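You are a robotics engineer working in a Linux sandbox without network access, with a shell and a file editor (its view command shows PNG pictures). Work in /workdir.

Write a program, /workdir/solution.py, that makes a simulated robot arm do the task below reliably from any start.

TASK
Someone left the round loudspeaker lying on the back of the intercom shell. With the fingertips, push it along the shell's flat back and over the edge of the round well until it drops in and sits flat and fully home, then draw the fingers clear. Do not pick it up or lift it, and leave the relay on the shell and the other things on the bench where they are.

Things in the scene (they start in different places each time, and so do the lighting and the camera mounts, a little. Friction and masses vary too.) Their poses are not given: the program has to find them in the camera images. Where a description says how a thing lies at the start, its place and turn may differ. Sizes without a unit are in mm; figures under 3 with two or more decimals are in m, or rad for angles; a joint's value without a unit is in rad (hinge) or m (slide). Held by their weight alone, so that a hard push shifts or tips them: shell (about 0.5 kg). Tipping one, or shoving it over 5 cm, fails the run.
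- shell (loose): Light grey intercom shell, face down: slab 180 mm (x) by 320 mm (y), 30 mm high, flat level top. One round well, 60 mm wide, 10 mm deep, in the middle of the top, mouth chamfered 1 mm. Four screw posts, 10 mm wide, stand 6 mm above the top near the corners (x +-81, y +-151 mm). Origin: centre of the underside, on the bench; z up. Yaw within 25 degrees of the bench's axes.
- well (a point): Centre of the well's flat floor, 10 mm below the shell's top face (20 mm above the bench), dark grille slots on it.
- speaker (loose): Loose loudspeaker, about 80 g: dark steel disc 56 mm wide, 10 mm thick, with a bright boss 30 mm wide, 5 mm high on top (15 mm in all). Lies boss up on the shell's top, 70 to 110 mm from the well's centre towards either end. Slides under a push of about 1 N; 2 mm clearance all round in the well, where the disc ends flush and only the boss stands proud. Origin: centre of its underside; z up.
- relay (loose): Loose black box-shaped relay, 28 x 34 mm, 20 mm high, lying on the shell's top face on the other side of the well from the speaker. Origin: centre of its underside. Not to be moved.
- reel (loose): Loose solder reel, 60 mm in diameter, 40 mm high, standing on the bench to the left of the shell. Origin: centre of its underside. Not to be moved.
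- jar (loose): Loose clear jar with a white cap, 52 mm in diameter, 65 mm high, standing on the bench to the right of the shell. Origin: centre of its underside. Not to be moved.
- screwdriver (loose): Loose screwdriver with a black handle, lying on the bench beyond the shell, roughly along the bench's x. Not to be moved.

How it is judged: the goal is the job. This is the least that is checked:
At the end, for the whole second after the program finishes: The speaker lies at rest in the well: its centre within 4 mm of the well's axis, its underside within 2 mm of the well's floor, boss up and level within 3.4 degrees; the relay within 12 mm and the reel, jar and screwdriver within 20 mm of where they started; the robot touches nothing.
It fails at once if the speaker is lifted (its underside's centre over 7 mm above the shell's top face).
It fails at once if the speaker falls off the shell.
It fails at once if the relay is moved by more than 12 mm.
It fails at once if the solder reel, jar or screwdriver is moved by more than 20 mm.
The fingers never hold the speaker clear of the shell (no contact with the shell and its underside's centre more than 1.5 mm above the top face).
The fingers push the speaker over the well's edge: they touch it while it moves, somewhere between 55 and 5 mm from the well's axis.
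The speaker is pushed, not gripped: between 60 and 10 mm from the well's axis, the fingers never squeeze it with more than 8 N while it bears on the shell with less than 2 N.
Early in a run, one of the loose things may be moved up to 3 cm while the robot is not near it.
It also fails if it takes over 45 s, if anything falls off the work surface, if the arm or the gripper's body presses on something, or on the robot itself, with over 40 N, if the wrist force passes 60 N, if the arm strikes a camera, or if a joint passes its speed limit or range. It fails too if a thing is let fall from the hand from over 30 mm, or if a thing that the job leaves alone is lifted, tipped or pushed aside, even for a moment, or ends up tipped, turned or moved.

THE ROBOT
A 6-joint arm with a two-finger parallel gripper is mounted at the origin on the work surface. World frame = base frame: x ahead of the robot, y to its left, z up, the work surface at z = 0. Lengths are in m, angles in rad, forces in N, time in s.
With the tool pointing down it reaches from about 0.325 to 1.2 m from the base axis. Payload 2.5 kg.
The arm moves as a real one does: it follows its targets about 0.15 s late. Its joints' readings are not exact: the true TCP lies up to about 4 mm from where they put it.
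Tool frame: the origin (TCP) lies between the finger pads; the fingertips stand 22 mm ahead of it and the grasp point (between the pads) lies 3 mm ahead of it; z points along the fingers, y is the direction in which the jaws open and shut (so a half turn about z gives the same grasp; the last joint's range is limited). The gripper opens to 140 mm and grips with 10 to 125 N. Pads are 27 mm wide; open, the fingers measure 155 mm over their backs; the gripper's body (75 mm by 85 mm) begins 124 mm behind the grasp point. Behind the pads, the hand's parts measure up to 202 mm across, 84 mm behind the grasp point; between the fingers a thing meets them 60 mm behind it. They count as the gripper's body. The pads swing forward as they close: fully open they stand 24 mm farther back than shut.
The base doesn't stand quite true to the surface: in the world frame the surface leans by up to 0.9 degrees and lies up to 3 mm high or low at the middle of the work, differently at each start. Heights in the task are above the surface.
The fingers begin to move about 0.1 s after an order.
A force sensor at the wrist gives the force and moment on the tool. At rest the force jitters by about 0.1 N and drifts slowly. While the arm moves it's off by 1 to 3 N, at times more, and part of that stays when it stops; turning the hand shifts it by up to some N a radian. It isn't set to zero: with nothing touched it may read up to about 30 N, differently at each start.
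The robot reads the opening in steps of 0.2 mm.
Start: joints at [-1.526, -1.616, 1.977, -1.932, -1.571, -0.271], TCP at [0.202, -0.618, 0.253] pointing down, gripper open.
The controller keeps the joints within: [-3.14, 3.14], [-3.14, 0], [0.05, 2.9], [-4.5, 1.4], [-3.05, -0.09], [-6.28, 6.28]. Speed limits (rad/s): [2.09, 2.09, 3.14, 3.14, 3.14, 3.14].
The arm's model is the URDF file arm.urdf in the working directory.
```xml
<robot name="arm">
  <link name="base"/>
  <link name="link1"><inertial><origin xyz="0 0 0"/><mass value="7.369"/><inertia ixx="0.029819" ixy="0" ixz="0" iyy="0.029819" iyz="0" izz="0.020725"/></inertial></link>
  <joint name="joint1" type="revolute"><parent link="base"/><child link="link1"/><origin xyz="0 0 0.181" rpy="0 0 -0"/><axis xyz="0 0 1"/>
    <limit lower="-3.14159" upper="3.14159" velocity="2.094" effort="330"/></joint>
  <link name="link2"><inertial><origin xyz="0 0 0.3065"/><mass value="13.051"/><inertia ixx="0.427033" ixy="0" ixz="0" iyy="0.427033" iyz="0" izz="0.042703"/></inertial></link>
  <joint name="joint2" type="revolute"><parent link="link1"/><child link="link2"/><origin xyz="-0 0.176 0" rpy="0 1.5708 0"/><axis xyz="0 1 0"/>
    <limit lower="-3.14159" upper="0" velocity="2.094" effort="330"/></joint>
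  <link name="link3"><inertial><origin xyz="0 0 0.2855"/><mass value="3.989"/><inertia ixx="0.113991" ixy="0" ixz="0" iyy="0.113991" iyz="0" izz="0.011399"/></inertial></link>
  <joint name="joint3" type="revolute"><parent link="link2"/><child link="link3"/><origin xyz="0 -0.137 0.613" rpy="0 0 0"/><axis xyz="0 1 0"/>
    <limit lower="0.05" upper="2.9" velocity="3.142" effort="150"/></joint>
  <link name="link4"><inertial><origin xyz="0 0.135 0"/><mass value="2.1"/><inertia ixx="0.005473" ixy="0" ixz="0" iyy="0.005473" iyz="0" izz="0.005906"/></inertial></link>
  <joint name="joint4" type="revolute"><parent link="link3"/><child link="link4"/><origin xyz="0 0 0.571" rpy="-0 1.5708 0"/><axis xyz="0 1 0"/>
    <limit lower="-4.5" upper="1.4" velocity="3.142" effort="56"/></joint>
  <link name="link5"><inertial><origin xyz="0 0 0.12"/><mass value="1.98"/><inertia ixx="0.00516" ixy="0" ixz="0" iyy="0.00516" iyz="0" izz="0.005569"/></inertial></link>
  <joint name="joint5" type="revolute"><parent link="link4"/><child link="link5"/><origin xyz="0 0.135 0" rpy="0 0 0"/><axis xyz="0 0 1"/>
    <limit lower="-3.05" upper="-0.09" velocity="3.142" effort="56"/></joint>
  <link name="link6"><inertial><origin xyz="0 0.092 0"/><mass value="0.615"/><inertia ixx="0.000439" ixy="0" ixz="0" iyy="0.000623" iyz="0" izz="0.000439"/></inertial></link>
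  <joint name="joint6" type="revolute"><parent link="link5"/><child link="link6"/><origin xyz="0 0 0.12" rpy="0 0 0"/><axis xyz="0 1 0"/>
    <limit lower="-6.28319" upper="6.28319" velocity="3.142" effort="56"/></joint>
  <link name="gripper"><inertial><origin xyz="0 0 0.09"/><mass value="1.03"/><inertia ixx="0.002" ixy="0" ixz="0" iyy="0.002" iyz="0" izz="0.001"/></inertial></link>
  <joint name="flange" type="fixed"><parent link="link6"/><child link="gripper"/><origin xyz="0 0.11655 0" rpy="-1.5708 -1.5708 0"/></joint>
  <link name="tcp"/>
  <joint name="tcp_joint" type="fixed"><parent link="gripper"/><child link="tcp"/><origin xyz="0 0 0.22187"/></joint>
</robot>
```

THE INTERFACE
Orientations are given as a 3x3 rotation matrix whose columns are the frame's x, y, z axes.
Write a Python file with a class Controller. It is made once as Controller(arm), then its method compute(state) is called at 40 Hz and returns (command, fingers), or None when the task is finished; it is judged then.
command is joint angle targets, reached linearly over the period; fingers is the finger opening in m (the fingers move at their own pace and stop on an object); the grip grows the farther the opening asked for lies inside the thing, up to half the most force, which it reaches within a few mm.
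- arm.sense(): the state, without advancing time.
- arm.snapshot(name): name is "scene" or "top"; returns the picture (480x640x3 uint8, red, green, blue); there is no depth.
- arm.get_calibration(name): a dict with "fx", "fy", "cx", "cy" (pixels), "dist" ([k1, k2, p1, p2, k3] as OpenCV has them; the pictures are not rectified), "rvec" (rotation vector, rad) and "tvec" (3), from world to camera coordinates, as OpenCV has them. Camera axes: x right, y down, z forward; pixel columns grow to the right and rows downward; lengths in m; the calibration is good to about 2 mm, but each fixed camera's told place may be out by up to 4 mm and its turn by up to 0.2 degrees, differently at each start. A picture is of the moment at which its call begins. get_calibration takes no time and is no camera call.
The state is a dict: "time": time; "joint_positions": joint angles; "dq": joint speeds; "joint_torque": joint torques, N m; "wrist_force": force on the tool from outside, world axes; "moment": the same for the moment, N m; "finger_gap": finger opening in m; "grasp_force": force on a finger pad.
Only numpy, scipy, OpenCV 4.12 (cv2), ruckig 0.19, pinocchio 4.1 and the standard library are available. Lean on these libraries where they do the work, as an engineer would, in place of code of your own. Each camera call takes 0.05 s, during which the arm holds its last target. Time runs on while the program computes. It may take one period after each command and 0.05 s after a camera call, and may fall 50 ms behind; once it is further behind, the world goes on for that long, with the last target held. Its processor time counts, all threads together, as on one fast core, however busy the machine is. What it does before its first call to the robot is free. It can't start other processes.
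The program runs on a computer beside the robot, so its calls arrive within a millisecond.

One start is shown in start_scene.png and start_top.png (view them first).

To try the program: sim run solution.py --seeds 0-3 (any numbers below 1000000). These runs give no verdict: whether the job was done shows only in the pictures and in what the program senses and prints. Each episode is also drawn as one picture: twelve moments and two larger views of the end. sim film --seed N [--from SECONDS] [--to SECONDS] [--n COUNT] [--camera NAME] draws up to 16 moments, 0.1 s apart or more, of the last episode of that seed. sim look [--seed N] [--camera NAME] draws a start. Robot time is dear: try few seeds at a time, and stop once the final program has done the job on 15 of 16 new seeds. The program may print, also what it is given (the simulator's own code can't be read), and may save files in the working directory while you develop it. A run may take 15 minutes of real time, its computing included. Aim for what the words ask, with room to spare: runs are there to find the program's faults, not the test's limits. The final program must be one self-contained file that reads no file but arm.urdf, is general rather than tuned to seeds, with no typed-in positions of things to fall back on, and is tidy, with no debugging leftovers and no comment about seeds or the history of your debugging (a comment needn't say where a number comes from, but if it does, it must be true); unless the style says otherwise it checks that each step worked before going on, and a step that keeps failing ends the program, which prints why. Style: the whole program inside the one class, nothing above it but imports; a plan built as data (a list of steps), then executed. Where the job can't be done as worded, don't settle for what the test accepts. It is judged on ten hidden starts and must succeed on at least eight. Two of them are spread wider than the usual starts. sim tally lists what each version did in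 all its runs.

View /workdir/start_scene.png

View /workdir/start_top.png

```bash
cd /workdir; ls -la; sim --help; sim run --help; sim look --help; sim film --help; nproc
```

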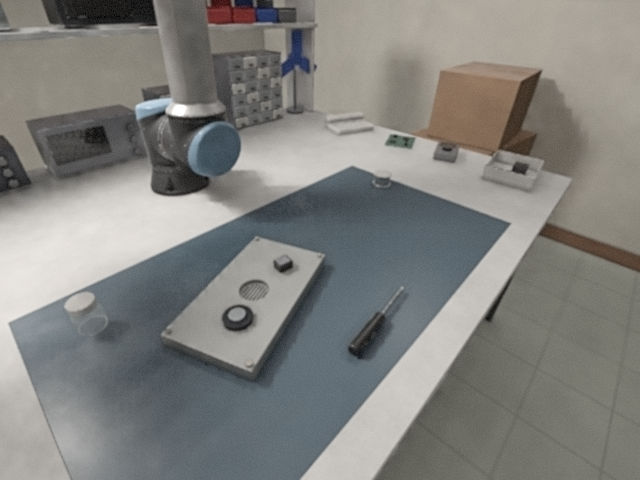

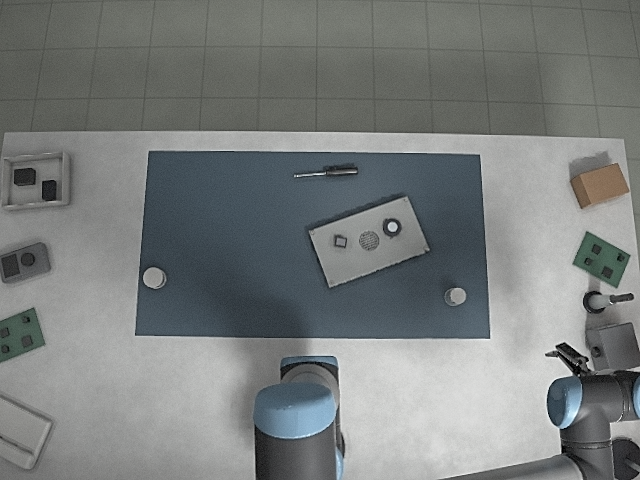

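```text
total 836
drwxr-xr-x  3 agent agent   4096 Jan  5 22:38 .
drwxr-xr-x 23 root  root    4096 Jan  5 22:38 ..
-rw-r--r--  1 agent agent   2862 Jan  1  1970 arm.urdf
drwxr-xr-x  2 agent agent   4096 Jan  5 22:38 pics
-rw-r--r--  1 agent agent 404969 Jan  1  1970 start_scene.png
-rw-r--r--  1 agent agent 433402 Jan  1  1970 start_top.png
usage: sim [-h] {run,look,film,tally} ...

positional arguments:
  {run,look,film,tally}

options:
  -h, --help            show this help message and exit
usage: sim run [-h] [--seeds SEEDS] [--film] program

positional arguments:
  program

options:
  -h, --help     show this help message and exit
  --seeds SEEDS
  --film
usage: sim look [-h] [--seed SEED] [--camera CAMERA]

options:
  -h, --help       show this help message and exit
  --seed SEED
  --camera CAMERA
usage: sim film [-h] [--seed SEED] [--from START] [--to STOP] [--n N]
                [--camera CAMERA]

options:
  -h, --help       show this help message and exit
  --seed SEED
  --from START
  --to STOP
  --n N
  --camera CAMERA
4
```

```bash
cd /workdir; mkdir -p data; cat > probe.py <<'E'
import numpy as np, pickle, time, os
class Controller:
    def __init__(s, arm): s.arm=arm
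    def compute(s, st):
        d={'st':st}
        for n in ('scene','top'):
            d[n]=[s.arm.snapshot(n) for _ in range(4)]
            d['c'+n]=s.arm.get_calibration(n)
            print(n,d['c'+n])
        print(st)
        k='%08d'%int(abs(d['ctop']['tvec'][0])*1e8)
        print('key',k)
        pickle.dump(d,open('data/p_%s.pkl'%k,'wb'))
        return None
E
sim run probe.py --seeds 0-7; ls data pics
```

```text
seed 0: ran (1.7 s)
  peaks (forces smoothed over 0.04 s; joint_speed as a share of its limit): {'wrist_N': 0.04, 'joint_speed': 0.0}
  printed:
    scene {'fx': 330.3933454880886, 'fy': 330.3933454880886, 'cx': 316.4062989808044, 'cy': 239.05306347416172, 'dist': array([-0.02192509,  0.        ,  0.        ,  0.        ,  0.        ]), 'rvec': array([ 2.08973263,  0.82562666, -0.40227982]), 'tvec': array([-0.44171436, -0.21089947,  1.11575442])}
    top {'fx': 524.3000546168237, 'fy': 524.3000546168237, 'cx': 314.47168270303274, 'cy': 232.06086032276735, 'dist': array([-0.09741399,  0.        ,  0.        ,  0.        ,  0.        ]), 'rvec': array([ 2.08513291, -2.12789869,  0.21388734]), 'tvec': array([0.00150819, 0.60799896, 1.48044139])}
    {'time': 0.0, 'joint_positions': array([-1.52600435, -1.61630223,  1.97740825, -1.93189836, -1.57079924,
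           -0.27101162]), 'dq': array([ 0.00198894, -0.00093056, -0.00339952, -0.00191277, -0.0023324 ,
           -0.00035388]), 'joint_torque': array([-2.30147647e-01, -3.99231990e+01, -4.48086632e+01, -4.33422342e+00,
           -2.34273085e-03,  2.14121918e-02]), 'wrist_force': array([  3.39886626,   6.28357914, -10.50910814]), 'moment': array([ 0.21006777, -0.01443881,  0.06063328]), 'grasp_force': 0.0, 'finger_gap': 0.140033}
    key 00150818
seed 1: ran (1.7 s)
  peaks (forces smoothed over 0.04 s; joint_speed as a share of its limit): {'wrist_N': 0.03, 'joint_speed': 0.0}
  printed:
    scene {'fx': 330.3933454880886, 'fy': 330.3933454880886, 'cx': 316.4062989808044, 'cy': 239.05306347416172, 'dist': array([-0.02192509,  0.        ,  0.        ,  0.        ,  0.        ]), 'rvec': array([ 2.04868676,  0.77297008, -0.41690249]), 'tvec': array([-0.45731487, -0.18014774,  1.11136389])}
    top {'fx': 524.3000546168237, 'fy': 524.3000546168237, 'cx': 314.47168270303274, 'cy': 232.06086032276735, 'dist': array([-0.09741399,  0.        ,  0.        ,  0.        ,  0.        ]), 'rvec': array([ 2.07446889, -2.14988979,  0.21259265]), 'tvec': array([0.02521277, 0.6065514 , 1.50693215])}
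    {'time': 0.0, 'joint_positions': array([-1.52599914, -1.61629738,  1.97740092, -1.93190377, -1.57079776,
           -0.27099742]), 'dq': array([-0.0007012 ,  0.00075613, -0.00336556,  0.00012265,  0.00416245,
            0.00295636]), 'joint_torque': array([  0.58216819, -40.6786089 , -44.62773846,  -4.30577922,
             0.08634132,   0.04969679]), 'wrist_force': array([ 0.86692496, -6.16788276, -2.71470649]), 'moment': array([0.02606931, 0.00504291, 0.0165803 ]), 'grasp_force': 0.0, 'finger_gap': 0.140033}
    key 02521277
seed 2: ran (1.7 s)
  peaks (forces smoothed over 0.04 s; joint_speed as a share of its limit): {'wrist_N': 0.03, 'joint_speed': 0.0}
  printed:
    scene {'fx': 330.3933454880886, 'fy': 330.3933454880886, 'cx': 316.4062989808044, 'cy': 239.05306347416172, 'dist': array([-0.02192509,  0.        ,  0.        ,  0.        ,  0.        ]), 'rvec': array([ 2.08995   ,  0.83095857, -0.43036712]), 'tvec': array([-0.43443414, -0.22367284,  1.12482584])}
    top {'fx': 524.3000546168237, 'fy': 524.3000546168237, 'cx': 314.47168270303274, 'cy': 232.06086032276735, 'dist': array([-0.09741399,  0.        ,  0.        ,  0.        ,  0.        ]), 'rvec': array([ 2.02821567, -2.18379209,  0.22915841]), 'tvec': array([0.03592705, 0.60968297, 1.50044509])}
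    {'time': 0.0, 'joint_positions': array([-1.52599191, -1.61629717,  1.9774042 , -1.93189884, -1.57080356,
           -0.27099299]), 'dq': array([-0.00117186, -0.00148356,  0.00283855,  0.00050481,  0.00298431,
           -0.00297793]), 'joint_torque': array([-4.17701024e-01, -3.98854488e+01, -4.48434514e+01, -4.33983469e+00,
           -4.57732206e-03, -3.85558738e-02]), 'wrist_force': array([-0.25635097, -2.20435853, -9.06588695]), 'moment': array([ 0.04731619, -0.13614901,  0.03357776]), 'grasp_force': 0.0, 'finger_gap': 0.140033}
    key 03592705
seed 3: ran (1.7 s)
  peaks (forces smoothed over 0.04 s; joint_speed as a share of its limit): {'wrist_N': 0.04, 'joint_speed': 0.0}
  printed:
    scene {'fx': 330.3933454880886, 'fy': 330.3933454880886, 'cx': 316.4062989808044, 'cy': 239.05306347416172, 'dist': array([-0.02192509,  0.        ,  0.        ,  0.        ,  0.        ]), 'rvec': array([ 2.09076924,  0.83435399, -0.40227057]), 'tvec': array([-0.43804652, -0.23253286,  1.12307962])}
    top {'fx': 524.3000546168237, 'fy': 524.3000546168237, 'cx': 314.47168270303274, 'cy': 232.06086032276735, 'dist': array([-0.09741399,  0.        ,  0.        ,  0.        ,  0.        ]), 'rvec': array([ 2.13189291, -2.08496651,  0.20768916]), 'tvec': array([0.0022757 , 0.58853409, 1.50338799])}
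    {'time': 0.0, 'joint_positions': array([-1.52599714, -1.61629814,  1.97739898, -1.93189924, -1.57079062,
           -0.27100015]), 'dq': array([-0.00113419,  0.0022117 ,  0.00032936,  0.00205119, -0.00038131,
           -0.00204967]), 'joint_torque': array([-7.25799644e-01, -4.04928166e+01, -4.47351952e+01, -4.26417814e+00,
           -7.39197384e-03, -7.64374044e-03]), 'wrist_force': array([3.01986871, 0.11121074, 0.52295397]), 'moment': array([-0.01273672, -0.03754482,  0.03238328]), 'grasp_force': 0.0, 'finger_gap': 0.140033}
    key 00227569
seed 4: ran (1.7 s)
  peaks (forces smoothed over 0.04 s; joint_speed as a share of its limit): {'wrist_N': 0.03, 'joint_speed': 0.0}
  printed:
    scene {'fx': 330.3933454880886, 'fy': 330.3933454880886, 'cx': 316.4062989808044, 'cy': 239.05306347416172, 'dist': array([-0.02192509,  0.        ,  0.        ,  0.        ,  0.        ]), 'rvec': array([ 2.05734482,  0.82366691, -0.45296442]), 'tvec': array([-0.43554511, -0.17531579,  1.1300573 ])}
    top {'fx': 524.3000546168237, 'fy': 524.3000546168237, 'cx': 314.47168270303274, 'cy': 232.06086032276735, 'dist': array([-0.09741399,  0.        ,  0.        ,  0.        ,  0.        ]), 'rvec': array([ 2.18398658, -2.0356146 ,  0.21957202]), 'tvec': array([-0.03561989,  0.60873323,  1.51152165])}
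    {'time': 0.0, 'joint_positions': array([-1.52599795, -1.61629716,  1.97740273, -1.931895  , -1.57079655,
           -0.27100065]), 'dq': array([-7.21505751e-05,  1.18909790e-03, -8.65881551e-04, -2.07880163e-03,
           -1.63535576e-03,  6.81039258e-04]), 'joint_torque': array([ 4.87685119e-01, -4.09293510e+01, -4.46348662e+01, -4.28892381e+00,
           -2.40018568e-02, -2.91404338e-02]), 'wrist_force': array([-7.65566511, -0.75251685, -2.25122324]), 'moment': array([-0.03662062,  0.20907558,  0.07483363]), 'grasp_force': 0.0, 'finger_gap': 0.140033}
    key 03561989
seed 5: ran (1.7 s)
  peaks (forces smoothed over 0.04 s; joint_speed as a share of its limit): {'wrist_N': 0.03, 'joint_speed': 0.0}
  printed:
    scene {'fx': 330.3933454880886, 'fy': 330.3933454880886, 'cx': 316.4062989808044, 'cy': 239.05306347416172, 'dist': array([-0.02192509,  0.        ,  0.        ,  0.        ,  0.        ]), 'rvec': array([ 2.06107898,  0.80766195, -0.38434042]), 'tvec': array([-0.45922243, -0.2053932 ,  1.11245852])}
    top {'fx': 524.3000546168237, 'fy': 524.3000546168237, 'cx': 314.47168270303274, 'cy': 232.06086032276735, 'dist': array([-0.09741399,  0.        ,  0.        ,  0.        ,  0.        ]), 'rvec': array([ 2.01971465, -2.19451928,  0.21174289]), 'tvec': array([0.04226202, 0.59785431, 1.49396641])}
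    {'time': 0.0, 'joint_positions': array([-1.52599683, -1.61630277,  1.97740132, -1.93190757, -1.57079556,
           -0.27100697]), 'dq': array([ 0.00129784,  0.00391619, -0.00165455, -0.00350999,  0.00124058,
           -0.00017126]), 'joint_torque': array([-3.94724264e-01, -3.98152298e+01, -4.49550722e+01, -4.30016200e+00,
           -5.99989491e-02,  2.47824910e-02]), 'wrist_force': array([ 1.33428893, -7.35305085, -1.47520603]), 'moment': array([-0.51347003, -0.05062998, -0.22583558]), 'grasp_force': 0.0, 'finger_gap': 0.140033}
    key 04226201
seed 6: ran (1.7 s)
  peaks (forces smoothed over 0.04 s; joint_speed as a share of its limit): {'wrist_N': 0.05, 'joint_speed': 0.0}
  printed:
    scene {'fx': 330.3933454880886, 'fy': 330.3933454880886, 'cx': 316.4062989808044, 'cy': 239.05306347416172, 'dist': array([-0.02192509,  0.        ,  0.        ,  0.        ,  0.        ]), 'rvec': array([ 2.07569767,  0.79368431, -0.41255875]), 'tvec': array([-0.4552728 , -0.18651981,  1.11816322])}
    top {'fx': 524.3000546168237, 'fy': 524.3000546168237, 'cx': 314.47168270303274, 'cy': 232.06086032276735, 'dist': array([-0.09741399,  0.        ,  0.        ,  0.        ,  0.        ]), 'rvec': array([ 2.13513894, -2.10995742,  0.19968028]), 'tvec': array([-0.02040524,  0.61511582,  1.50405385])}
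    {'time': 0.0, 'joint_positions': array([-1.52600491, -1.61630363,  1.97740114, -1.93190162, -1.57080528,
           -0.27099408]), 'dq': array([-0.00184934,  0.00319417,  0.00071679, -0.0019478 , -0.00053403,
            0.00100892]), 'joint_torque': array([ 3.57030854e-01, -4.05080601e+01, -4.47199966e+01, -4.25122900e+00,
            7.90087750e-02,  2.39300481e-02]), 'wrist_force': array([-3.17718893,  8.44091458,  0.91903765]), 'moment': array([ 0.2628525 ,  0.11481327, -0.23596224]), 'grasp_force': 0.0, 'finger_gap': 0.140033}
    key 02040523
seed 7: ran (1.7 s)
  peaks (forces smoothed over 0.04 s; joint_speed as a share of its limit): {'wrist_N': 0.04, 'joint_speed': 0.0}
  printed:
    scene {'fx': 330.3933454880886, 'fy': 330.3933454880886, 'cx': 316.4062989808044, 'cy': 239.05306347416172, 'dist': array([-0.02192509,  0.        ,  0.        ,  0.        ,  0.        ]), 'rvec': array([ 2.07916599,  0.76084345, -0.40969099]), 'tvec': array([-0.45498393, -0.19337391,  1.09731648])}
    top {'fx': 524.3000546168237, 'fy': 524.3000546168237, 'cx': 314.47168270303274, 'cy': 232.06086032276735, 'dist': array([-0.09741399,  0.        ,  0.        ,  0.        ,  0.        ]), 'rvec': array([ 2.18313331, -2.0022525 ,  0.22389148]), 'tvec': array([-0.03972782,  0.60210336,  1.47951845])}
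    {'time': 0.0, 'joint_positions': array([-1.52600277, -1.61629698,  1.97740005, -1.93190943, -1.57079647,
           -0.27100549]), 'dq': array([-0.00131777,  0.00021972,  0.000106  ,  0.00041872,  0.00288502,
           -0.00213402]), 'joint_torque': array([ -0.66576619, -39.7463334 , -44.91732947,  -4.22116098,
            -0.05595431,  -0.07435468]), 'wrist_force': array([ 1.78956676, -5.91336117,  0.6251721 ]), 'moment': array([-0.12829749, -0.05225895, -0.06614369]), 'grasp_force': 0.0, 'finger_gap': 0.140033}
    key 03972782
8 run
data:
p_00150818.pkl
p_00227569.pkl
p_02040523.pkl
p_02521277.pkl
p_03561989.pkl
p_03592705.pkl
p_03972782.pkl
p_04226201.pkl

pics:
```

```bash
cd /workdir; cat > view.py <<'E'
import numpy as np,cv2,pickle,glob
def rect(img,c,x0,x1,y0,y1,z,res):
    xs=np.arange(x1,x0,-res); ys=np.arange(y1,y0,-res)
    X,Y=np.meshgrid(xs,ys,indexing='ij')
    P=np.stack([X,Y,0*X+z],-1).reshape(-1,3)
    R=cv2.Rodrigues(c['rvec'])[0]; p=P@R.T+c['tvec']; u=p[:,:2]/p[:,2:]
    u=u*(1+c['dist'][0]*(u**2).sum(1,keepdims=True))*c['fx']+[c['cx'],c['cy']]
    return cv2.remap(img,u.reshape(*X.shape,2).astype('f4'),None,cv2.INTER_CUBIC)
if __name__=='__main__':
  for n in ('top','scene'):
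    T=[]
    for f in sorted(glob.glob('data/p_*.pkl')):
        d=pickle.load(open(f,'rb'));c=d['c'+n]
        print(n,-cv2.Rodrigues(c['rvec'])[0].T@c['tvec'], np.std(np.array(d[n],float),0,ddof=1).mean())
        T.append(rect(np.mean(d[n],0).astype('u1'),c,.35,.9,-.38,.38,.03,.001))
    cv2.imwrite(n+'.png',np.vstack([np.hstack(T[i:i+2]) for i in (0,2,4,6)])[...,::-1])
E
python3 view.py
```

View /workdir/top.png

View /workdir/scene.png

```text
top [ 0.2848166  -0.02033376  1.57475006] 2.6687245777587254
top [ 0.26855346 -0.00327072  1.5919866 ] 2.8269153231510655
top [ 0.32333558 -0.01551766  1.59253733] 2.7833541566183815
top [0.28921557 0.00394433 1.59866306] 2.6206415692233764
top [ 0.28414186 -0.00594189  1.60491455] 2.7763105568026245
top [0.27483533 0.00392056 1.59649294] 2.847652013937526
top [ 0.25558969 -0.0249543   1.57706461] 2.7941730691367623
top [ 0.27873066 -0.00531292  1.58538087] 2.8128901605186156
scene [ 1.01397973 -0.44722376  0.50629448] 2.3260246699895704
scene [ 1.02496952 -0.45647272  0.49833149] 2.1586226206264794
scene [ 1.02037559 -0.45176715  0.49708355] 2.3731019856338955
scene [ 1.02158384 -0.46459502  0.46608769] 2.350269706330759
scene [ 1.03451642 -0.42732775  0.4946023 ] 2.2352574379927805
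scene [ 1.03248866 -0.44356699  0.49113261] 2.2489339152604257
scene [ 1.00532084 -0.46753313  0.46824149] 2.237294138262636
scene [ 1.01935472 -0.46277227  0.48723028] 2.3801823403740014
```

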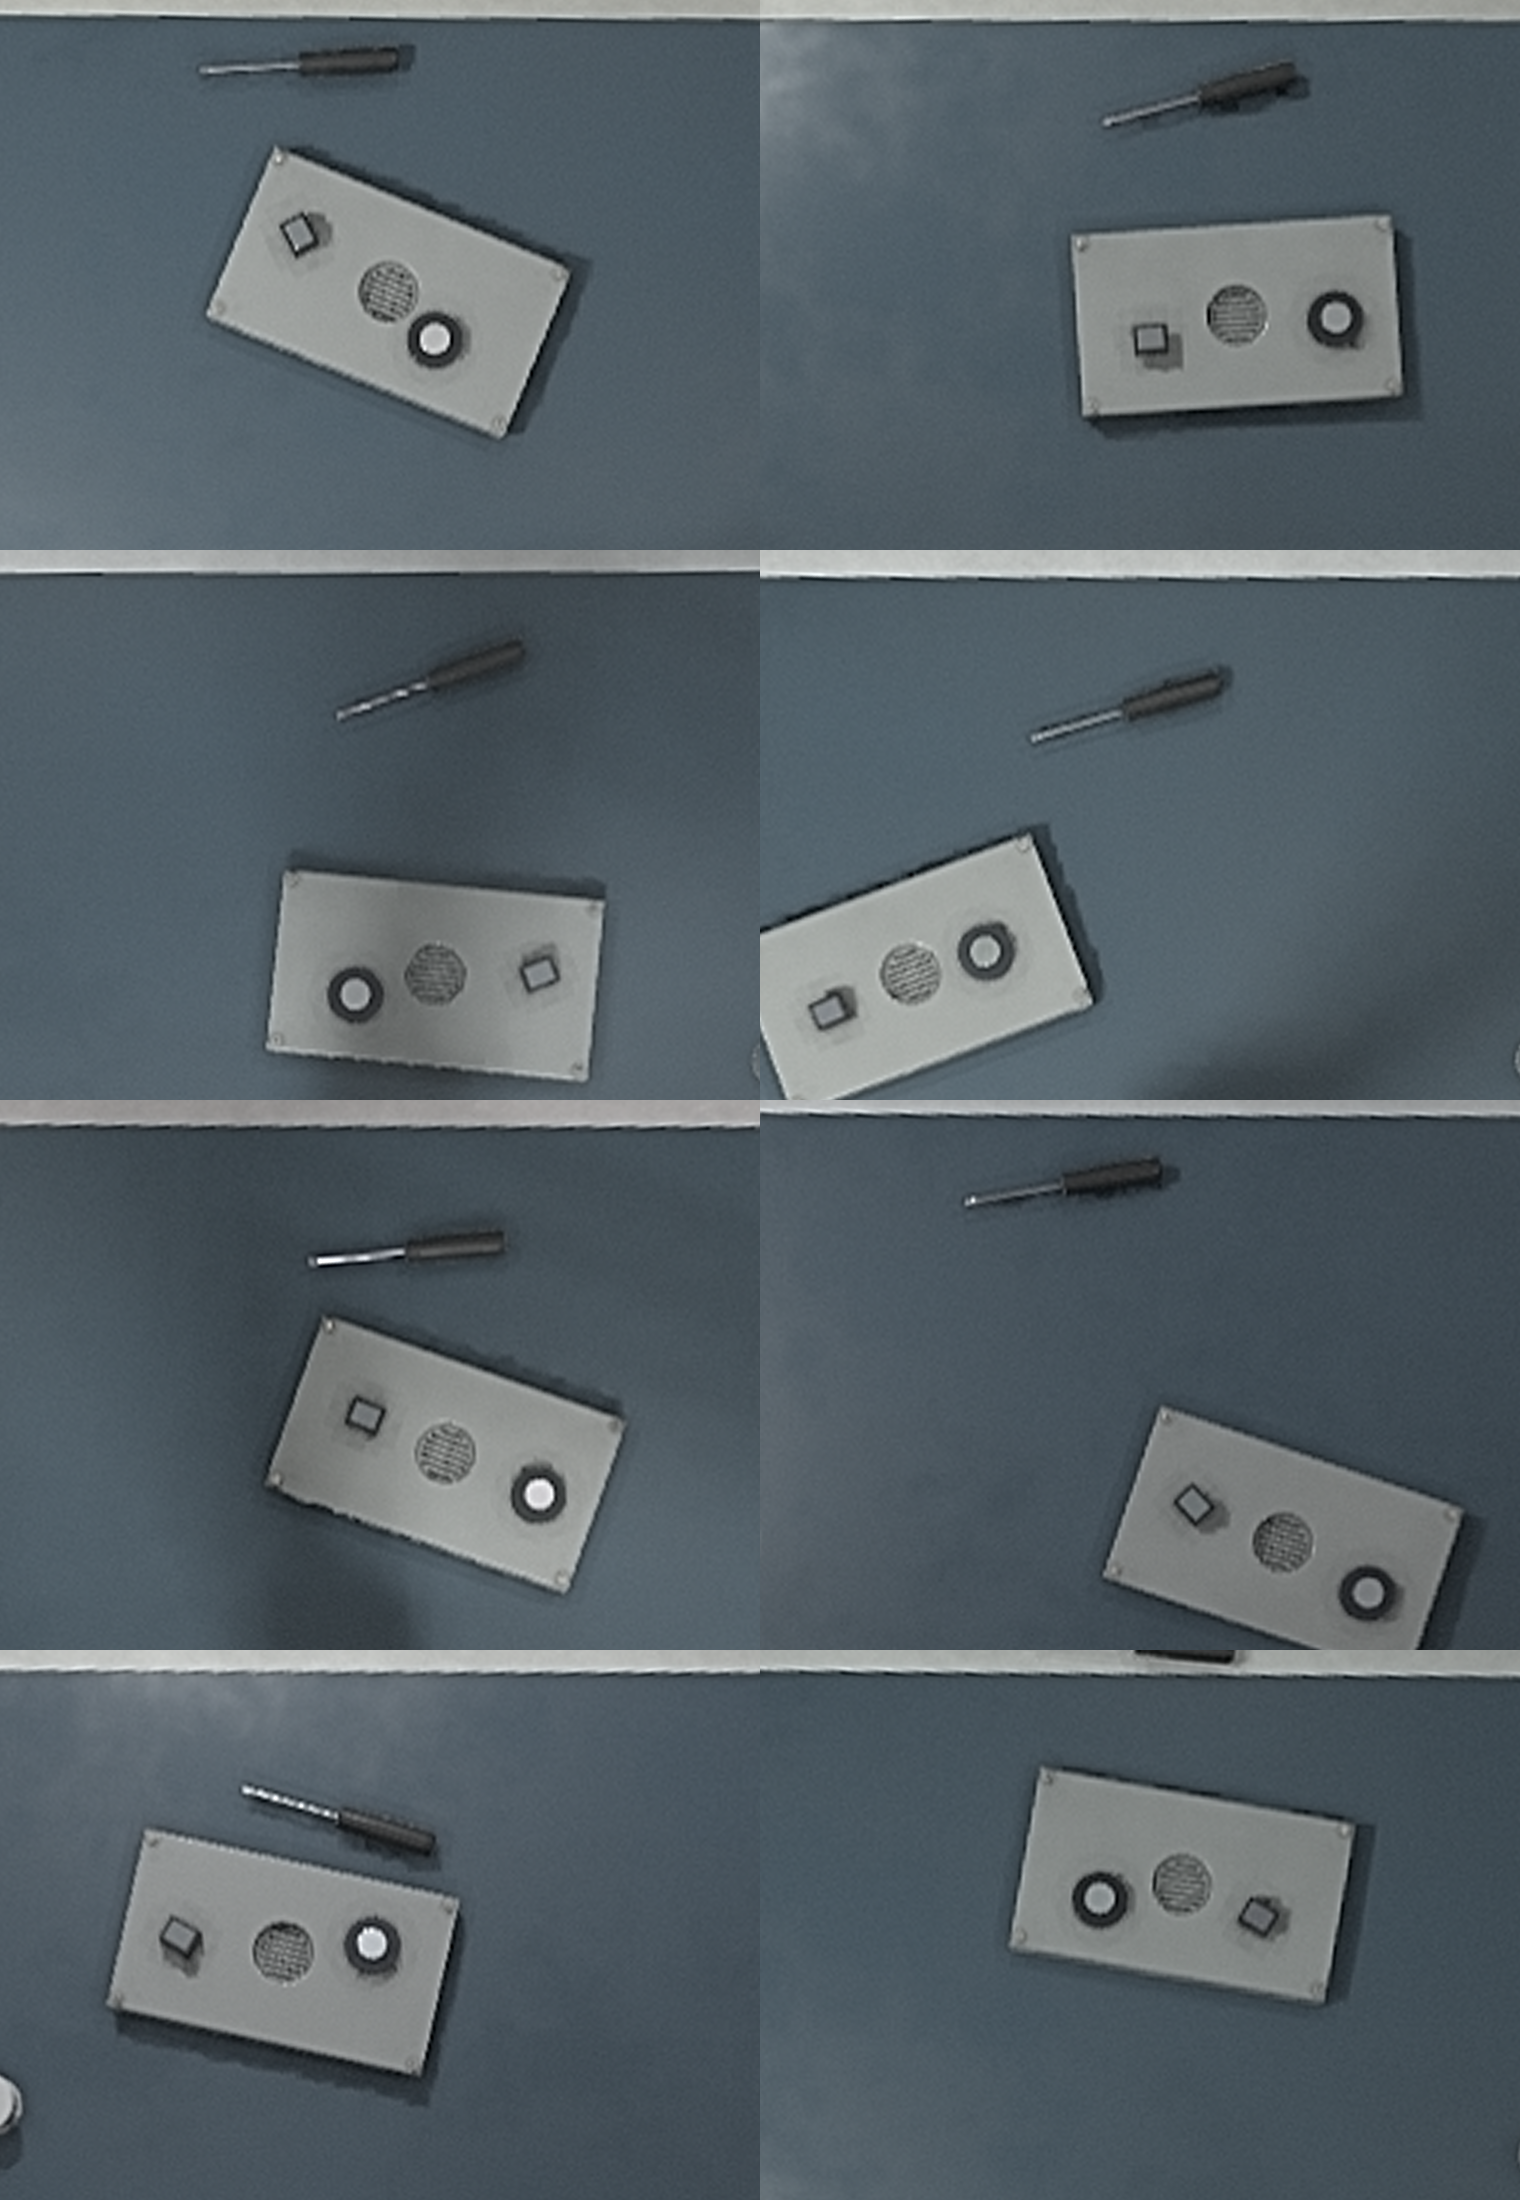

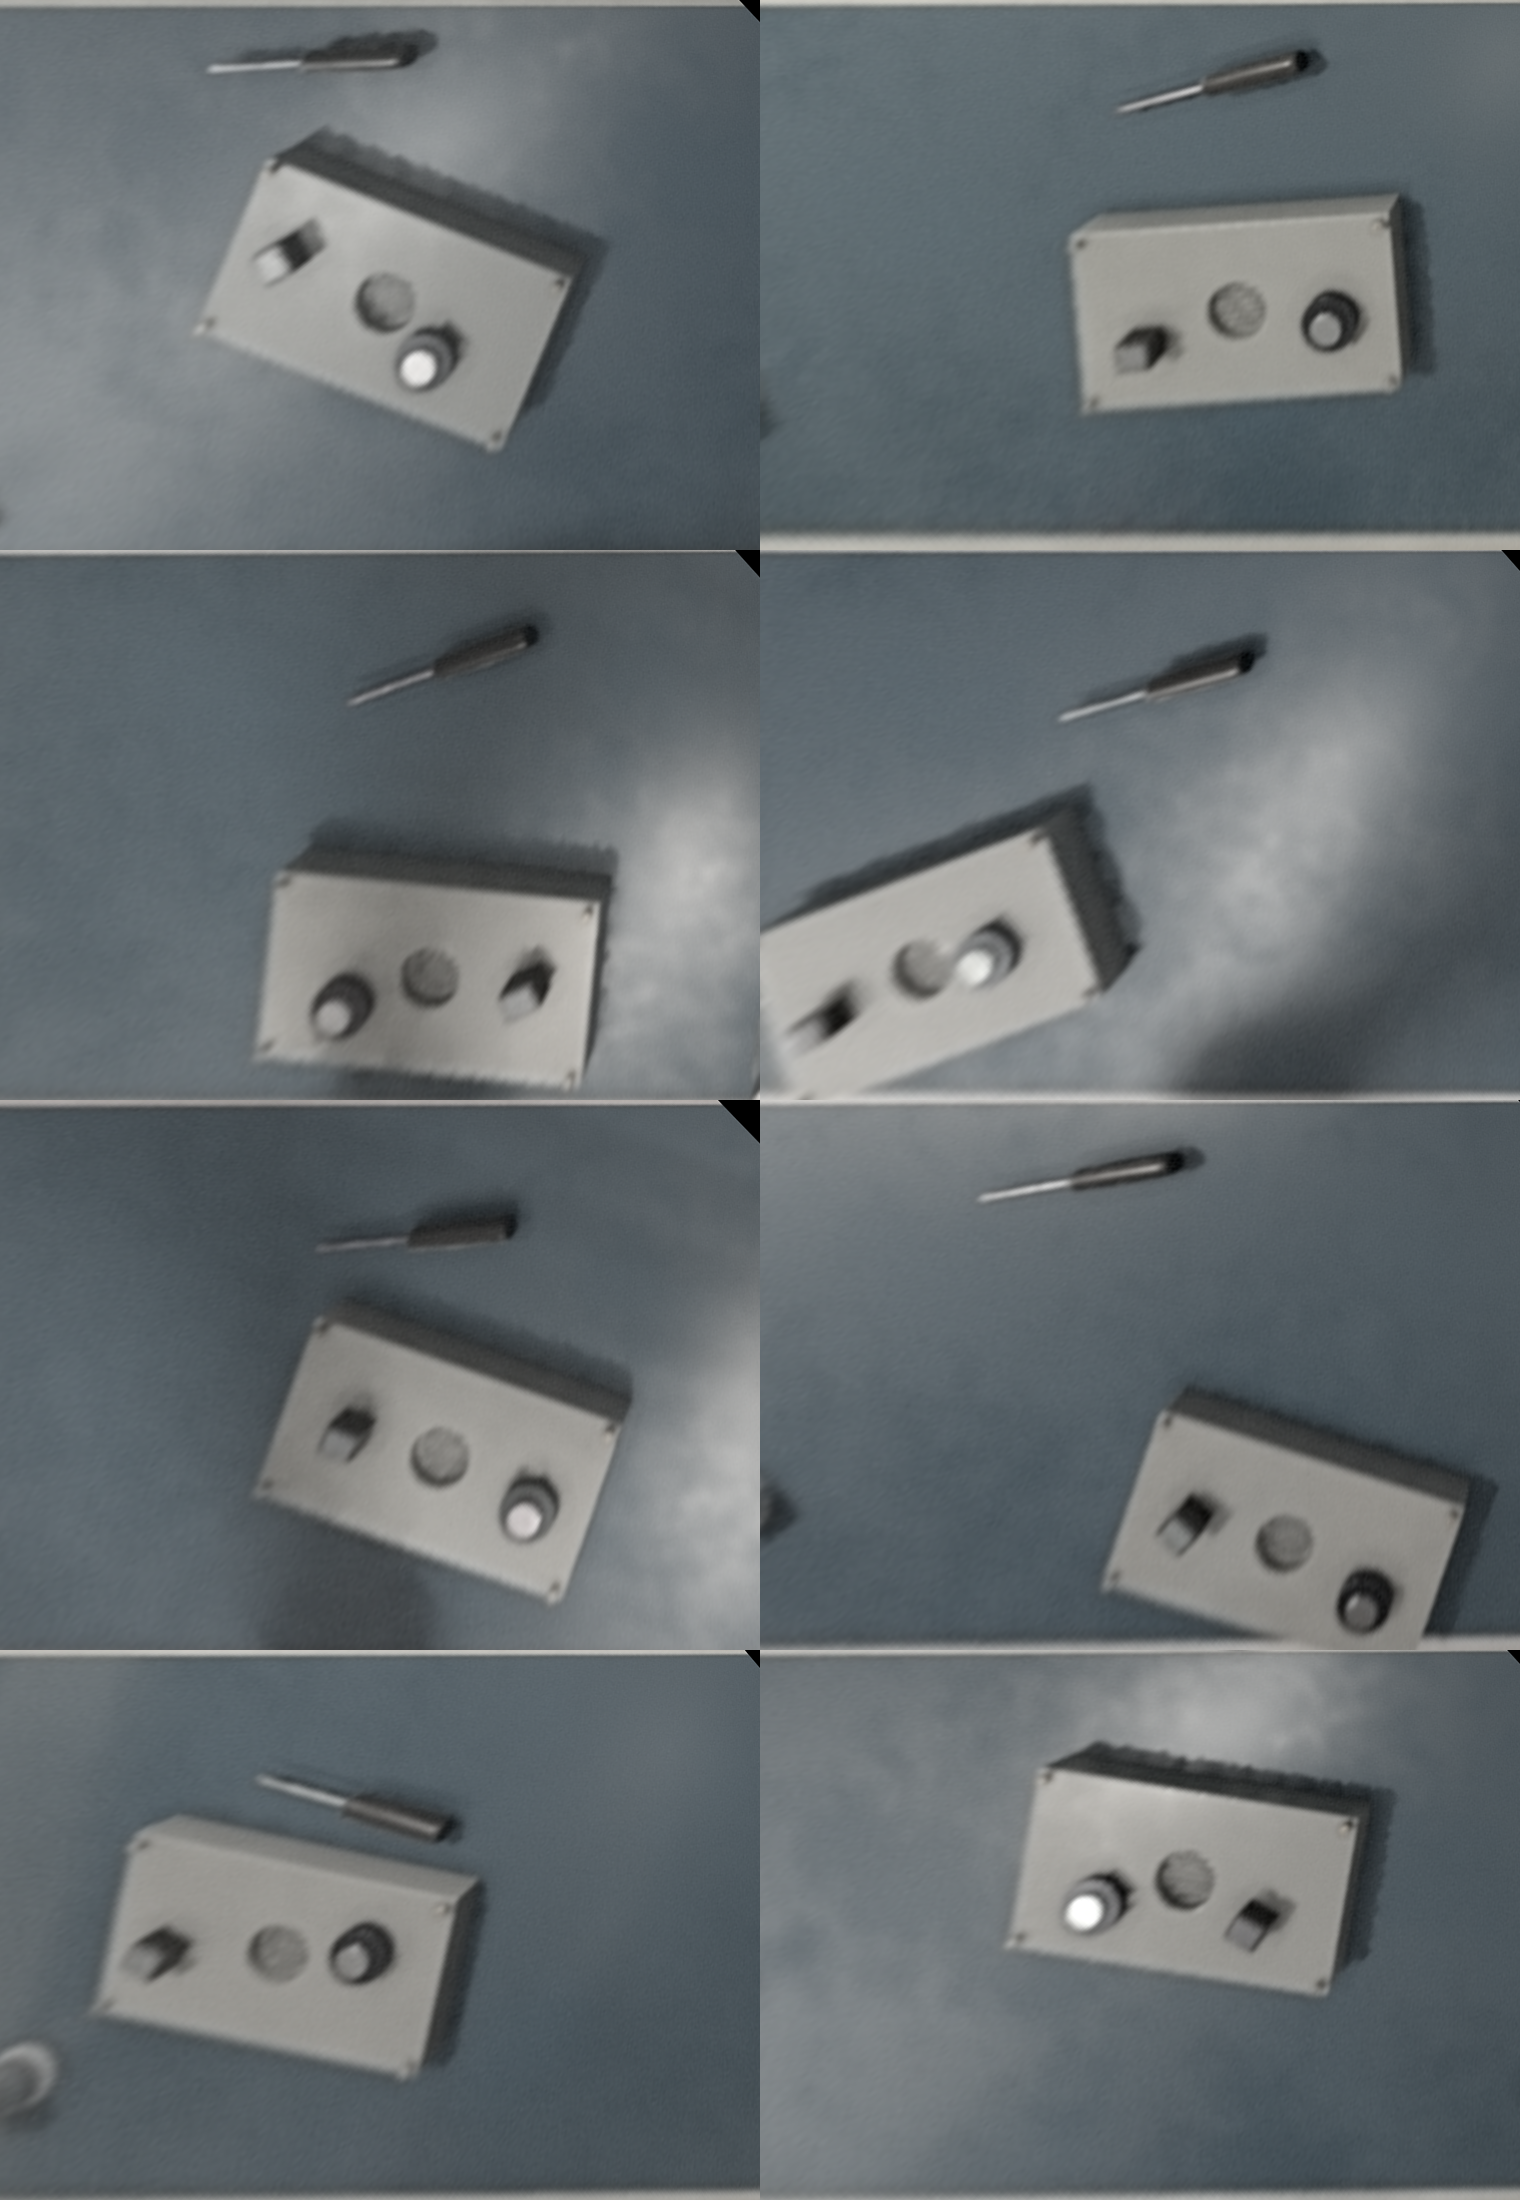

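```bash
cd /workdir; cat > solution.py <<'E'
from collections import deque
from types import SimpleNamespace

import cv2
import numpy as np
import pinocchio as pin
from ruckig import InputParameter, Ruckig, Synchronization, Trajectory
from scipy.ndimage import map_coordinates
from scipy.optimize import least_squares


class Controller:
    """Pushes the loudspeaker along the intercom shell into its well.

    The parted fingertips form a cradle that centres the disc while they push it. The top
    camera measures the way from speaker to well far better than it places either in the
    arm's frame, so the push is made in stages, each of which shows the offset between
    camera and arm. Heights, and the final seating, are measured by touch.
    """

    # The things (m).
    SHELL_HALF = np.array([0.090, 0.160])
    SHELL_TOP = 0.030
    POSTS = np.array([[x, y] for x in (-0.081, 0.081) for y in (-0.151, 0.151)])
    POST_RADIUS = 0.005
    WELL_RADIUS, WELL_DEPTH = 0.030, 0.010
    DISC_RADIUS, DISC_HEIGHT = 0.028, 0.010
    BOSS_RADIUS, BOSS_TOP = 0.015, 0.015
    RELAY_RADIUS, RELAY_HEIGHT = 0.022, 0.020

    #MOTION

    # ---------------------------------------------------------------- vision

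    @staticmethod
    def rotation(angle):
        return np.array([[np.cos(angle), -np.sin(angle)], [np.sin(angle), np.cos(angle)]])

    @staticmethod
    def grid(half_x, half_y, step):
        """Points of a regular grid about the origin, indexed [x, y]."""
        axes = [np.arange(-round(h / step), round(h / step) + 1) * step for h in (half_x, half_y)]
        return np.stack(np.meshgrid(*axes, indexing="ij"), axis=-1)

    def sample(self, image, xy, z):
        """Brightness of the top picture at the world points xy, at height z."""
        cam = self.camera
        points = np.column_stack([xy.reshape(-1, 2), np.full(xy.size // 2, z)])
        matrix = np.array([[cam["fx"], 0, cam["cx"]], [0, cam["fy"], cam["cy"]], [0, 0, 1]])
        pixels = cv2.projectPoints(points, cam["rvec"], cam["tvec"], matrix, cam["dist"])[0]
        values = map_coordinates(image, pixels[:, 0, ::-1].T, order=1, mode="nearest")
        return values.reshape(xy.shape[:-1])

    def find_edges(self, image, points, normals, z, reach):
        """Near each point, the place where the picture darkens fastest along the normal."""
        offsets = np.arange(-reach, reach, 0.00025)
        rays = points[:, None] + offsets[:, None] * normals[:, None]
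        span = 0.002 * normals[:, None]
        fall = self.sample(image, rays - span, z) - self.sample(image, rays + span, z)
        near_peak = abs(offsets - offsets[fall.argmax(axis=1), None]) < 0.004
        weight = near_peak * np.maximum(fall - 0.5 * fall.max(axis=1, keepdims=True), 1e-6)
        return points + normals * (weight @ offsets / weight.sum(axis=1))[:, None]

    def search_shell(self, image):
        """Rough centre and yaw of the shell: the best bright rectangle of its size in reach."""
        step = 0.005
        points = self.grid(0.65, 0.65, step) + [0.65, 0.0]
        view = np.log(self.sample(image, points, self.SHELL_TOP) + 5)
        middle = len(view) // 2
        nx, ny = (round(h / step) for h in self.SHELL_HALF)
        candidates = []
        for degrees in range(-90, 90, 3):
            turn = cv2.getRotationMatrix2D((middle, middle), -degrees, 1)
            turned = cv2.warpAffine(view, turn, view.shape, borderMode=cv2.BORDER_REPLICATE)
            rise_x, rise_y = np.clip(np.gradient(turned), -0.12, 0.12)
            sides, ends = cv2.blur(rise_x, (2 * ny + 1, 1)), cv2.blur(rise_y, (1, 2 * nx + 1))
            score = (np.roll(sides, nx, 0) - np.roll(sides, -nx, 0)
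                     + np.roll(ends, ny, 1) - np.roll(ends, -ny, 1))
            cell = np.array(np.unravel_index(score.argmax(), score.shape)) - middle
            yaw = np.radians(degrees)
            centre = points[middle, middle] + self.rotation(yaw) @ cell * step
            candidates.append((score.max(), centre, yaw))
        return max(candidates, key=lambda c: c[0])[1:]

    def find_shell(self, image):
        """Centre and yaw of the shell, fitted to the edges of its top; None if they don't fit."""
        centre, yaw = self.search_shell(image)
        normals = np.repeat([[1.0, 0], [-1, 0], [0, 1], [0, -1]], 40, axis=0)
        along = np.tile(np.linspace(-0.8, 0.8, 40), 4)[:, None]
        outline = (normals + along * normals[:, ::-1]) * self.SHELL_HALF
        for reach in (0.012, 0.006):
            turn = self.rotation(yaw)
            points, outward = centre + outline @ turn.T, normals @ turn.T
            edges = self.find_edges(image, points, outward, self.SHELL_TOP, reach)
            # Where the camera sees a side wall, the wall blurs into the top's edge.
            wall_seen = ((self.eye[:2] - points) * outward).sum(axis=1) > 0
            weight = np.where(wall_seen, 0.15, 1.0)

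            def misfit(pose):
                local = (edges - pose[:2]) @ self.rotation(pose[2])
                return ((local - outline) * normals).sum(axis=1)

            pose = least_squares(lambda p: weight * misfit(p), [*centre, yaw],
                                 loss="soft_l1", f_scale=0.001).x
            centre, yaw = pose[:2], pose[2]
        print('shell',(np.median(misfit(pose).reshape(4,-1),1)*1e3).round(2),wall_seen[::40],np.mean(abs(misfit(pose)) < 0.003)) #DBG
        return (centre, yaw) if np.mean(abs(misfit(pose)) < 0.003) > 0.65 else None

    def find_speaker(self, image, centre, yaw):
        """Centre of the speaker, a dark ring round a bright boss; None if there is none."""
        step = 0.002
        points = centre + self.grid(*(self.SHELL_HALF + 0.02), step) @ self.rotation(yaw).T
        radius = np.linalg.norm(self.grid(0.034, 0.034, step), axis=-1)
        template = np.float32((radius < self.BOSS_RADIUS) | (radius > self.DISC_RADIUS))
        view = np.log(self.sample(image, points, self.SHELL_TOP + self.DISC_HEIGHT) + 5)
        _, match, _, (column, row) = cv2.minMaxLoc(
            cv2.matchTemplate(view, template, cv2.TM_CCOEFF_NORMED))
        if match < 0.55:
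            return None
        speaker = points[row + len(template) // 2, column + len(template) // 2]
        sunk = np.interp(np.linalg.norm(speaker - centre), [0.004, 0.012], [self.WELL_DEPTH, 0])
        rays = self.rotation(np.linspace(0, 2 * np.pi, 48, endpoint=False))[:, 0].T
        fits = []
        for size, height, sign in ((self.BOSS_RADIUS, self.BOSS_TOP, 1),
                                   (self.DISC_RADIUS, self.DISC_HEIGHT, -1)):
            edges = self.find_edges(image, speaker + size * rays, sign * rays,
                                    self.SHELL_TOP + height - sunk, 0.006)
            fits.append(least_squares(lambda c: np.linalg.norm(edges - c[:2], axis=1) - c[2],
                                      [*speaker, size], loss="soft_l1", f_scale=0.0005).x[:2])
        print('speaker',round(match,2),((fits[1]-fits[0])*1e3).round(2)) #DBG
        # Shadows fall beside the disc's rim, so the boss counts for more.
        return np.average(fits, axis=0, weights=[3, 1])

    def find_relay(self, image, centre, yaw, speaker):
        """Rough centre of the relay: the darkest patch on the shell besides well and speaker."""
        points = centre + self.grid(*(self.SHELL_HALF - 0.006), 0.002) @ self.rotation(yaw).T
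        view = np.log(self.sample(image, points, self.SHELL_TOP + self.RELAY_HEIGHT / 2) + 5)
        dark = cv2.morphologyEx(view, cv2.MORPH_BLACKHAT, np.ones((25, 25), np.uint8)) ** 2
        for other in (centre, speaker):
            dark[np.linalg.norm(points - other, axis=-1) < self.WELL_RADIUS + 0.012] = 0
        peak = points.reshape(-1, 2)[cv2.blur(dark, (21, 21)).argmax()]
        near = np.linalg.norm(points - peak, axis=-1) < 1.5 * self.RELAY_RADIUS
        return np.average(points[near], axis=0, weights=dark[near] + 1e-9)
E
cat > vt.py <<'E'
from solution import *
import pickle,glob,time
T=[]
for f in sorted(glob.glob('data/p_*.pkl')):
    d=pickle.load(open(f,'rb'));c=Controller.__new__(Controller);c.camera=d['ctop'];c.eye=-cv2.Rodrigues(c.camera['rvec'])[0].T@c.camera['tvec']
    im=np.mean(d['top'],0,dtype='f4')[...,0]
    t=time.time();ce,yaw=c.find_shell(im);s=c.find_speaker(im,ce,yaw);r=c.find_relay(im,ce,yaw,s)
    R=c.rotation(yaw);print(ce,np.degrees(yaw),(s-ce)@R,(r-ce)@R,time.time()-t)
    v=c.sample(im,ce+c.grid(.1,.17,.0004)@R.T,.03);v=cv2.cvtColor(np.clip(v*1.3,0,255).astype('u1'),8)
    for p,rad in((ce,.031),(s,.028),(r,.022)):
        u=((p-ce)@R+[.1,.17])/.0004;cv2.circle(v,(round(u[1]),round(u[0])),round(rad/.0004),(0,0,255))
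    cv2.rectangle(v,(25,25),(825,475),(0,255,0));T.append(v)
cv2.imwrite('o.png',np.vstack([np.hstack(T[i:i+2]) for i in (0,2,4,6)]))
E
python3 vt.py
```

View /workdir/o.png

```text
shell [0.16 2.92 0.88 0.75] [False  True False False] 0.9125
speaker 0.86 [-0.51 -0.28]
[ 0.60897224 -0.00881575] -22.376738568831186 [-0.02917877 -0.06102946] [0.0180315  0.09736907] 0.13536787033081055
shell [0.03 1.23 0.26 0.26] [False  True False False] 1.0
speaker 0.88 [-1.5   0.01]
[ 0.58553825 -0.09678684] 3.7335069961622183 [-0.0121585  -0.09649508] [-0.02806019  0.08253133] 0.10266542434692383
shell [0.06 0.98 0.69 0.76] [False  True False False] 1.0
speaker 0.88 [-0.31 -0.07]
[ 0.47544472 -0.05505764] -5.629343292405006 [-0.02840781  0.07732172] [ 0.01350933 -0.1011381 ] 0.0914149284362793
shell [0.02 1.19 0.49 0.46] [False  True False False] 1.0
speaker 0.89 [ 0.2 -1.2]
[0.47649895 0.22920824] 20.49817151416027 [-0.00729095 -0.07794972] [-0.0071831   0.08028259] 0.0929405689239502
shell [0.03 1.41 0.4  0.45] [False  True False False] 0.99375
speaker 0.87 [0.06 0.66]
[ 0.5473794  -0.06507514] -19.400733692528252 [-0.01014195 -0.10153363] [0.00547327 0.08756589] 0.09622979164123535
shell [0.07 0.2  0.36 0.32] [False  True False False] 1.0
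speaker 0.9 [-0.61  0.28]
[ 0.45760309 -0.14311712] -18.74397601581866 [-0.02199898 -0.09478156] [0.00304042 0.0905065 ] 0.08784198760986328
shell [0.06 1.14 0.11 1.85] [False  True False  True] 1.0
speaker 0.81 [-1.81 -0.67]
[0.59902753 0.09788937] -12.601088287674422 [ 0.02373506 -0.08681021] [-0.019356    0.09483404] 0.08868789672851562
shell [ 0.    0.63 -0.01 -0.02] [False  True False False] 1.0
speaker 0.89 [-0.68 -0.15]
[ 0.66575206 -0.04183112] -10.153522068884364 [-0.03145354  0.07767814] [-0.02056714 -0.08422612] 0.08615398406982422
```

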